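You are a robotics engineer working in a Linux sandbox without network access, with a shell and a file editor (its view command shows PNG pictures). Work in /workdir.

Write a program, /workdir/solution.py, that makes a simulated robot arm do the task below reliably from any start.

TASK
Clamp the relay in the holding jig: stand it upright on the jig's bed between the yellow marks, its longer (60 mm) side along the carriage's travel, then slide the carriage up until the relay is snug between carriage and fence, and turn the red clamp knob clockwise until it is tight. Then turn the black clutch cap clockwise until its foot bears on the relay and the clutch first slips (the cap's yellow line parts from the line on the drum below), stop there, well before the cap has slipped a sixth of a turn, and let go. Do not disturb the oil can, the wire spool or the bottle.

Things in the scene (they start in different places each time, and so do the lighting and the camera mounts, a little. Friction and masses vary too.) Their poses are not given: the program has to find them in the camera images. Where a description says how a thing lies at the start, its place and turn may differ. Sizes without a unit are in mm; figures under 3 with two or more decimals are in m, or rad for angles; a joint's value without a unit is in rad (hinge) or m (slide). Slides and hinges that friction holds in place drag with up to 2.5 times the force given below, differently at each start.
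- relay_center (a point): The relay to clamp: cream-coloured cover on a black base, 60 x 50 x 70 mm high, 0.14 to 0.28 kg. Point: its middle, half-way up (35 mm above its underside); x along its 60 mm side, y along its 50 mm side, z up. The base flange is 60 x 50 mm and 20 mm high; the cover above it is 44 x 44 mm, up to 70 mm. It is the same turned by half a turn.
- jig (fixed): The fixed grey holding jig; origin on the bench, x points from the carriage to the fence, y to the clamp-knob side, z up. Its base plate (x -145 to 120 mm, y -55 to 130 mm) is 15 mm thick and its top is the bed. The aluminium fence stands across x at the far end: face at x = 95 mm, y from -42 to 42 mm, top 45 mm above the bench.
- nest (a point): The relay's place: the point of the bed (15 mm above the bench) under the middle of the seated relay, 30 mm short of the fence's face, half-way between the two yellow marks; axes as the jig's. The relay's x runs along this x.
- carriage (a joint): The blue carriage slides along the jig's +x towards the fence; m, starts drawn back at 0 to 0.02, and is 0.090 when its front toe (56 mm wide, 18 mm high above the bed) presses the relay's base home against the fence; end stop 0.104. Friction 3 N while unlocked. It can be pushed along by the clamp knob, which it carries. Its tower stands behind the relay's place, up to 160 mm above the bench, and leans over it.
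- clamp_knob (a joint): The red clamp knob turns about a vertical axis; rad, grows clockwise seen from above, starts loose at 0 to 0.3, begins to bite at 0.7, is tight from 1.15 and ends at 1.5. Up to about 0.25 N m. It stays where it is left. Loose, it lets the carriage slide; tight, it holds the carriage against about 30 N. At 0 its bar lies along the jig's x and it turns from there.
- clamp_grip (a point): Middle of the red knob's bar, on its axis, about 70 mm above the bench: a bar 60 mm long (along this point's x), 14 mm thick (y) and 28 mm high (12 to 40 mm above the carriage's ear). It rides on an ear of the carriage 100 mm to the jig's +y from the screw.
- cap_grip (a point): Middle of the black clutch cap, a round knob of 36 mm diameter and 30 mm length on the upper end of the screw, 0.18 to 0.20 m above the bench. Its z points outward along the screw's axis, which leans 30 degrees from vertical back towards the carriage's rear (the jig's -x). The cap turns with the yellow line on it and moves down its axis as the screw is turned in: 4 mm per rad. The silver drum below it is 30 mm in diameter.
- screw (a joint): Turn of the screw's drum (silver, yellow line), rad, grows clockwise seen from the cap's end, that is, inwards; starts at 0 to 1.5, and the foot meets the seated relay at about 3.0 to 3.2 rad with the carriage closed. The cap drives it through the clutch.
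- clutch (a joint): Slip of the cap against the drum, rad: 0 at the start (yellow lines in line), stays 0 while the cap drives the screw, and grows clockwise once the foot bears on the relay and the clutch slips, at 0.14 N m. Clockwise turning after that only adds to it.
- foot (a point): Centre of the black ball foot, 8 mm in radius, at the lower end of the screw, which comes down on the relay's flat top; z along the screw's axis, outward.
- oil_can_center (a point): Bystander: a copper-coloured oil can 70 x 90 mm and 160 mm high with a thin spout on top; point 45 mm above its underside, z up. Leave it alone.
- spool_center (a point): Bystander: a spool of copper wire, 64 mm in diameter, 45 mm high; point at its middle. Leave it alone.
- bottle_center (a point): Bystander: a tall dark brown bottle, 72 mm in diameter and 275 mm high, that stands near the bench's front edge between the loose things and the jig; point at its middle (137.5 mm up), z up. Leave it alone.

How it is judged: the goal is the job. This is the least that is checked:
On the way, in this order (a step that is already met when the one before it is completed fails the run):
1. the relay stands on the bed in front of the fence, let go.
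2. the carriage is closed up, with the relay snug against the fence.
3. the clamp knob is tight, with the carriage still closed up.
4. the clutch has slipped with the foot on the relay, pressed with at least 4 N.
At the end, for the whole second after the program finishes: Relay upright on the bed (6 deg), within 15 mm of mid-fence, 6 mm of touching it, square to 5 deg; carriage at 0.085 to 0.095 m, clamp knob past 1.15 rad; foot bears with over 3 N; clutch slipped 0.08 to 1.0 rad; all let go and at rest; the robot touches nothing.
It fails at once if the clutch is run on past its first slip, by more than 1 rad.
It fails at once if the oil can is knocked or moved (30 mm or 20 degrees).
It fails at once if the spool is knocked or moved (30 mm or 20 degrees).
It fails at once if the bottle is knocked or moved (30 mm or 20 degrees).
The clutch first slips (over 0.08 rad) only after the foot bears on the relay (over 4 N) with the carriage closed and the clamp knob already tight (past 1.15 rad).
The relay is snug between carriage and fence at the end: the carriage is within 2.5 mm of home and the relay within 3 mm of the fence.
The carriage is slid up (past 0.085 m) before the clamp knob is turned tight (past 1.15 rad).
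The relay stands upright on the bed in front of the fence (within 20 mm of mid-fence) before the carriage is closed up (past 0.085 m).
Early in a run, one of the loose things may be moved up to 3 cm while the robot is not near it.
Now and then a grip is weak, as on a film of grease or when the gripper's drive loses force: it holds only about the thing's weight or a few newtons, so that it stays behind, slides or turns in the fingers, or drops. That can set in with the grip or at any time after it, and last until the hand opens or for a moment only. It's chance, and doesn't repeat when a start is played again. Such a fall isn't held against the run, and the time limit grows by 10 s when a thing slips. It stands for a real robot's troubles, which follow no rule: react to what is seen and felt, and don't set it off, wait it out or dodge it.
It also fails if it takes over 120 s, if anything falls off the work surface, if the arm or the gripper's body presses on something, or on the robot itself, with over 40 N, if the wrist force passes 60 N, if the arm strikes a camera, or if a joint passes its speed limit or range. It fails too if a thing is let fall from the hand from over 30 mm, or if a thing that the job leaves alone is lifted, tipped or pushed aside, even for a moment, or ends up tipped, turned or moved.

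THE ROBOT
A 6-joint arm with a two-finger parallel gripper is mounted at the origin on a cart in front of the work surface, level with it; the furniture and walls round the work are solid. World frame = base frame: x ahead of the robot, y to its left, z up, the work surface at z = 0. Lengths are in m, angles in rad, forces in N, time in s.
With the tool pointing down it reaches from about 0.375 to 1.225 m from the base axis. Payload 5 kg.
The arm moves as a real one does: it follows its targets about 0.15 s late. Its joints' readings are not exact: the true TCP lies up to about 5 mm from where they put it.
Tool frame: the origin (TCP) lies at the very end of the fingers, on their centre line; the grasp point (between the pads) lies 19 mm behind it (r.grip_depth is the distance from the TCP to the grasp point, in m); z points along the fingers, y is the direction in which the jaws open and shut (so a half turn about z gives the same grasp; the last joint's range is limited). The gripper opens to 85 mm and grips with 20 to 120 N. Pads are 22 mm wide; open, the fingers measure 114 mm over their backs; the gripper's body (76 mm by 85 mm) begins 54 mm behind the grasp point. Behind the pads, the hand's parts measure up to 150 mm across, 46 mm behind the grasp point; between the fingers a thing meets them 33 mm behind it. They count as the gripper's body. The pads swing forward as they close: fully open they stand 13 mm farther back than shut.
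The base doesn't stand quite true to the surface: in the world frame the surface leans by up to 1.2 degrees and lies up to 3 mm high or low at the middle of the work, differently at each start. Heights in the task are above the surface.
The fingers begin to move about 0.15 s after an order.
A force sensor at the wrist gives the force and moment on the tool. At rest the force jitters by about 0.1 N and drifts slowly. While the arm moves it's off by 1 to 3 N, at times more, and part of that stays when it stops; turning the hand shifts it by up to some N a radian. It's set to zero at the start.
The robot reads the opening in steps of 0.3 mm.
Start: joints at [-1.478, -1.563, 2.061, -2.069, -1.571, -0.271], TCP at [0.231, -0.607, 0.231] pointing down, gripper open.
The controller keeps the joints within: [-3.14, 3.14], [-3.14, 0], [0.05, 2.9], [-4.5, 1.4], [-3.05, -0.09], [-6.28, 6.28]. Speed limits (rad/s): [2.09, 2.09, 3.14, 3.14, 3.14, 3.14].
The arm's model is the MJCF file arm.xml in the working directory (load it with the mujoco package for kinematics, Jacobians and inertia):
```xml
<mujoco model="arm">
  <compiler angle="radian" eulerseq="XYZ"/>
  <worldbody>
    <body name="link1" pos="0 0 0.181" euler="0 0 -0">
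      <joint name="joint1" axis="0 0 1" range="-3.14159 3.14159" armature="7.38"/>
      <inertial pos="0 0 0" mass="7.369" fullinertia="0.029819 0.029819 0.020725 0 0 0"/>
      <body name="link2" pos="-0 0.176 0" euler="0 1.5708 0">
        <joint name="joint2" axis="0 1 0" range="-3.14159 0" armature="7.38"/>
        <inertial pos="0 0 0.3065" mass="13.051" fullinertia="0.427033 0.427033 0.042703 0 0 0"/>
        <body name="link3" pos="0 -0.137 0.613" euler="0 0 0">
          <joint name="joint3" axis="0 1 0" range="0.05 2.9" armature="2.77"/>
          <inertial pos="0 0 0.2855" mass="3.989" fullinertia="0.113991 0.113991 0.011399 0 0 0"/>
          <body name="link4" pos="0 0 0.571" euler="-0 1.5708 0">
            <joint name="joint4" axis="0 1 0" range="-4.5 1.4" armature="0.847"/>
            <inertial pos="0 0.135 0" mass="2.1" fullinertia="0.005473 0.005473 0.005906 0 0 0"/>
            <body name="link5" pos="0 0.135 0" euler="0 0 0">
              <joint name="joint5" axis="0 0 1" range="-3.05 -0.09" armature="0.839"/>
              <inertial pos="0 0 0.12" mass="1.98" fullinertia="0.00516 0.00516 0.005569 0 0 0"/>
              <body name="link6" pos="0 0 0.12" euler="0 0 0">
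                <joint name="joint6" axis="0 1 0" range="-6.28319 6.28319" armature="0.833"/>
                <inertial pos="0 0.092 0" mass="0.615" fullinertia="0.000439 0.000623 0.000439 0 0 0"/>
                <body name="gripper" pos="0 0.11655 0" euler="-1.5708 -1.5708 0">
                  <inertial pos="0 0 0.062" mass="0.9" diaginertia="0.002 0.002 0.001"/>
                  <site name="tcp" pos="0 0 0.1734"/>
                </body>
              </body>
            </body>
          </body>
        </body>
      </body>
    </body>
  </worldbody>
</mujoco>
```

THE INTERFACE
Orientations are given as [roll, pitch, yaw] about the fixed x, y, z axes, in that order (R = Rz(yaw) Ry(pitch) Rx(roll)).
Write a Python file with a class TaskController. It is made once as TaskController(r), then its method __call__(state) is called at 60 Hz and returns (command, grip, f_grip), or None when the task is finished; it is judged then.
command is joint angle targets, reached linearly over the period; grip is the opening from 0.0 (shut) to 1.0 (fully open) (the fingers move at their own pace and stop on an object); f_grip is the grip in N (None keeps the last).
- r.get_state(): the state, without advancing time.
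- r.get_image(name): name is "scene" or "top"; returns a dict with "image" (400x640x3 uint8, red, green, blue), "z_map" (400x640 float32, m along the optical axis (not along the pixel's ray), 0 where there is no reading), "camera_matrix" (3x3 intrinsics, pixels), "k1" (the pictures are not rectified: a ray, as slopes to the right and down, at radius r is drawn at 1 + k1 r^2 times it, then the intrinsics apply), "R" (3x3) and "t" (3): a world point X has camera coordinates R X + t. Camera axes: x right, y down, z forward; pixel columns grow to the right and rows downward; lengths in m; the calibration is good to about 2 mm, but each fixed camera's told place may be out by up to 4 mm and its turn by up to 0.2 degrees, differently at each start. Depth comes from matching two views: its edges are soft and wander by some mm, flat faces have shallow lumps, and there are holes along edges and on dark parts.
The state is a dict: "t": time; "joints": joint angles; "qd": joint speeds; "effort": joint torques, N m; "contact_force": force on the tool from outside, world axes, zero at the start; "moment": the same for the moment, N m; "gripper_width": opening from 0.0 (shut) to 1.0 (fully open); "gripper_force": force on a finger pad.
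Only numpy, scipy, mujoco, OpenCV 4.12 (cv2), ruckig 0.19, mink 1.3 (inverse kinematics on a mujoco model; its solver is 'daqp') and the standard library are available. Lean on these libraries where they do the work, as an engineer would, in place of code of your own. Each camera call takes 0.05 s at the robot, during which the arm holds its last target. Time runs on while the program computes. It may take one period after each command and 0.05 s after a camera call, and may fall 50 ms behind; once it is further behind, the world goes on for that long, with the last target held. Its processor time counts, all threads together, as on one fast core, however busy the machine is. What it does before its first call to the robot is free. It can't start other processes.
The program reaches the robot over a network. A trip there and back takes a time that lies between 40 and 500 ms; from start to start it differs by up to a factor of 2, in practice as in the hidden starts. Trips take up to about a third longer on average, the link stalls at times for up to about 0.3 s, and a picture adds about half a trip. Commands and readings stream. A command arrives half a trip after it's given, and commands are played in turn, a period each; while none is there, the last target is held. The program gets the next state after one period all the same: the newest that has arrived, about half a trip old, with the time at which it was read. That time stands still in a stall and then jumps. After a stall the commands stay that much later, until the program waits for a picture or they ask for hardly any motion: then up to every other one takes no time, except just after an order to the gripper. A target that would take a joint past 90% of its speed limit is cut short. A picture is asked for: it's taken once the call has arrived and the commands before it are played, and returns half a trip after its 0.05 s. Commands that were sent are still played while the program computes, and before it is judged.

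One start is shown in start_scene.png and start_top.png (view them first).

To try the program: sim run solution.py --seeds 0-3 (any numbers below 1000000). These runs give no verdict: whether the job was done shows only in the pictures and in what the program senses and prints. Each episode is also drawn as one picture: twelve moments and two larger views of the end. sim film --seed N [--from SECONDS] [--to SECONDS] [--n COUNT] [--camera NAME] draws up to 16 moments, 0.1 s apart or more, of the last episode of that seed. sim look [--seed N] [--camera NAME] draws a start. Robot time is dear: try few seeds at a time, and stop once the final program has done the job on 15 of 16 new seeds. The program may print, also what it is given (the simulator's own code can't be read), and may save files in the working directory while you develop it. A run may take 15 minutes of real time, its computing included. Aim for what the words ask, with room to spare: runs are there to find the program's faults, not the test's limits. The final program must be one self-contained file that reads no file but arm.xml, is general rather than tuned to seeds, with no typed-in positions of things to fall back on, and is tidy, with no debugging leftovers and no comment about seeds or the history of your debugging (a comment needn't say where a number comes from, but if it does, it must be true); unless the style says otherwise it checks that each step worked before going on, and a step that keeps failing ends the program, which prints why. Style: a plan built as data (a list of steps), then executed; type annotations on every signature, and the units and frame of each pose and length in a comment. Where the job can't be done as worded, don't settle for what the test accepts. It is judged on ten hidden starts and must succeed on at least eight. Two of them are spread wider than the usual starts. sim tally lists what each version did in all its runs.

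View /workdir/start_scene.png

View /workdir/start_top.png

```bash
cd /workdir; ls -la; cat arm.xml | head -5; sim --help; sim run --help; sim film --help; sim look --help; nproc; python -V; pip list 2>/dev/null
```

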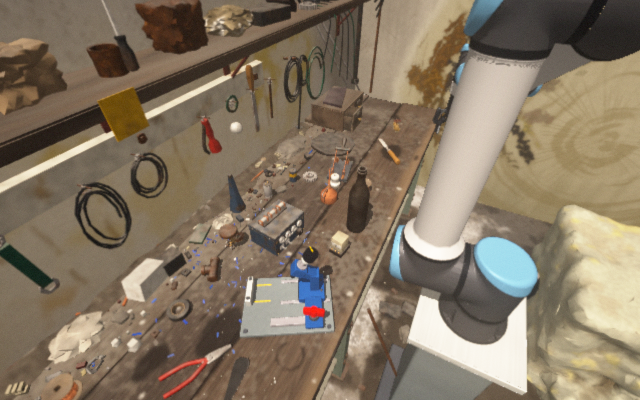

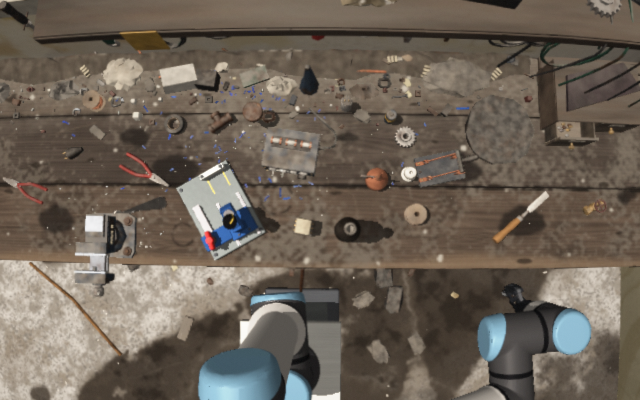

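```text
total 804
drwxr-xr-x  3 agent agent   4096 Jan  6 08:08 .
drwxr-xr-x 23 root  root    4096 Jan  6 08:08 ..
-rw-r--r--  1 agent agent   1916 Jan  1  1970 arm.xml
drwxr-xr-x  2 agent agent   4096 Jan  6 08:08 pics
-rw-r--r--  1 agent agent 433093 Jan  1  1970 start_scene.png
-rw-r--r--  1 agent agent 370817 Jan  1  1970 start_top.png
<mujoco model="arm">
  <compiler angle="radian" eulerseq="XYZ"/>
  <worldbody>
    <body name="link1" pos="0 0 0.181" euler="0 0 -0">
      <joint name="joint1" axis="0 0 1" range="-3.14159 3.14159" armature="7.38"/>
usage: sim [-h] {run,look,film,tally} ...

positional arguments:
  {run,look,film,tally}

options:
  -h, --help            show this help message and exit
usage: sim run [-h] [--seeds SEEDS] [--film] program

positional arguments:
  program

options:
  -h, --help     show this help message and exit
  --seeds SEEDS
  --film
usage: sim film [-h] [--seed SEED] [--from START] [--to STOP] [--n N]
                [--camera CAMERA]

options:
  -h, --help       show this help message and exit
  --seed SEED
  --from START
  --to STOP
  --n N
  --camera CAMERA
usage: sim look [-h] [--seed SEED] [--camera CAMERA]

options:
  -h, --help       show this help message and exit
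  --seed SEED
  --camera CAMERA
4
Python 3.13.15
```

```bash
cd /workdir; mkdir -p data; cat > cap.py <<'E'
import numpy as np, pickle, time, os
class TaskController:
    def __init__(s,r):
        s.r=r
    def __call__(s,st):
        r=s.r
        d={'state':st}
        for n in ('scene','top'):
            d[n]=[]
            for i in range(4):
                d[n].append(r.get_image(n)); print(n,r.get_state()['t'])
        k=0
        while os.path.exists(f'data/c{k}.pkl'):k+=1
        pickle.dump(d,open(f'data/c{k}.pkl','wb'))
        print(k,st, [a for a in dir(r) if a[0]!='_'], r.grip_depth)
        return None
E
sim run cap.py --seeds 0; ls pics data; sim tally
```

```text
seed 0: ran (5.19 s)
  peaks (forces smoothed over 0.04 s; joint_speed as a share of its limit): {'wrist_N': 0.03, 'joint_speed': 0.0}
  printed:
    scene 0.3167
    scene 0.8333
    scene 1.2833
    scene 1.7333
    top 2.2583
    top 2.75
    top 3.2667
    top 3.7417
    0 {'t': 0.0, 'joints': array([-1.47801435, -1.56330784,  2.06122743, -2.06879463, -1.57079942,
           -0.27103756]), 'qd': array([ 4.30458040e-04, -1.36034181e-04, -5.98803946e-04,  1.21938976e-04,
           -5.41348211e-04,  3.84552628e-05]), 'effort': array([-3.78605847e-01, -4.14813405e+01, -4.15578997e+01, -4.13361158e+00,
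            3.22752963e-03,  2.99242163e-03]), 'contact_force': array([0., 0., 0.]), 'moment': array([-2.87080981e-05, -4.03932112e-04,  2.44342735e-04]), 'gripper_force': 0.0, 'gripper_width': 1.001334894613583} ['IKError', 'get_image', 'get_state', 'grip_depth'] 0.0187
1 run
data:
c0.pkl

pics:
version 1, cap.py: 1 runs, on seeds 0; peak wrist force 0 N, highest fall 0 mm, largest shift of a thing to be left alone 0 mm
The program as it stands hasn't run.
```

```bash
cd /workdir; sed -i 's/range(4)/range(3)/' cap.py; sim run cap.py --seeds 1-7 | grep -E "seed|top|^ +[0-9] " | cut -c1-60; ls pics data; cat > v.py <<'E'
import pickle,numpy as np,cv2
np.set_printoptions(precision=4,suppress=True)
ims=[];ims2=[]
for k in range(8):
    d=pickle.load(open(f'data/c{k}.pkl','rb'))
    for n in ('scene','top'):
        i=d[n][0]
        if k<2: print(n,i['camera_matrix'],i['k1'],i['R'],-i['R'].T@i['t'])
    ims.append(d['top'][0]['image'][100:300,120:520]); ims2.append(d['scene'][0]['image'][150:400,150:450])
g=np.vstack([np.hstack(ims[i:i+2]) for i in range(0,8,2)])
cv2.imwrite('a.png',cv2.resize(g,None,fx=2,fy=2,interpolation=cv2.INTER_CUBIC)[...,::-1])
g=np.vstack([np.hstack(ims2[i:i+3]+[ims2[0]]*(3-len(ims2[i:i+3]))) for i in range(0,8,3)])
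cv2.imwrite('b.png',cv2.resize(g,None,fx=2,fy=2,interpolation=cv2.INTER_CUBIC)[...,::-1])
E
python v.py
```

View /workdir/a.png

View /workdir/b.png

```text
seed 1: ran (3.8 s)
    top 1.5333
    top 1.95
    top 2.3917
    1 {'t': 0.0, 'joints': array([-1.47799689, -1.56329185, 
seed 2: ran (4.81 s)
    top 2.1833
    top 2.7667
    top 3.3083
    3 {'t': 0.0, 'joints': array([-1.47797341, -1.56329121, 
seed 3: ran (4.71 s)
    top 2.125
    top 2.6917
    top 3.2333
    2 {'t': 0.0, 'joints': array([-1.47799024, -1.56329435, 
seed 4: ran (5.04 s)
    top 2.2667
    top 2.8667
    top 3.55
    4 {'t': 0.0, 'joints': array([-1.47799287, -1.56329109, 
seed 5: ran (5.05 s)
    top 2.2833
    top 2.9167
    top 3.5333
    5 {'t': 0.0, 'joints': array([-1.47798906, -1.56330961, 
seed 6: ran (4.71 s)
    top 2.125
    top 2.6667
    top 3.2333
    7 {'t': 0.0, 'joints': array([-1.47801592, -1.5633125 , 
seed 7: ran (4.01 s)
    top 1.7083
    top 2.1667
    top 2.5833
    6 {'t': 0.0, 'joints': array([-1.47800963, -1.5632905 , 
data:
c0.pkl
c1.pkl
c2.pkl
c3.pkl
c4.pkl
c5.pkl
c6.pkl
c7.pkl

pics:
scene [[303.636    0.     321.5195]
 [  0.     303.636  199.7306]
 [  0.       0.       1.    ]] 0.005311534838422821 [[-0.913  -0.4074 -0.0224]
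 [-0.2645  0.6328 -0.7277]
 [ 0.3106 -0.6585 -0.6855]] [0.19  0.571 0.839]
top [[458.2274   0.     316.9266]
 [  0.     458.2274 201.1905]
 [  0.       0.       1.    ]] -0.13055913613896095 [[ 0.0041 -0.9999 -0.0092]
 [-0.9954 -0.0032 -0.0954]
 [ 0.0954  0.0095 -0.9954]] [ 0.4158 -0.0902  1.4447]
scene [[303.636    0.     321.5195]
 [  0.     303.636  199.7306]
 [  0.       0.       1.    ]] 0.005311534838422821 [[-0.8899 -0.4561  0.0122]
 [-0.3211  0.6072 -0.7267]
 [ 0.324  -0.6506 -0.6868]] [0.2189 0.599  0.8378]
top [[458.2274   0.     316.9266]
 [  0.     458.2274 201.1905]
 [  0.       0.       1.    ]] -0.13055913613896095 [[-0.0192 -0.9998  0.008 ]
 [-0.9983  0.0188 -0.0546]
 [ 0.0545 -0.009  -0.9985]] [ 0.4414 -0.084   1.4405]
```

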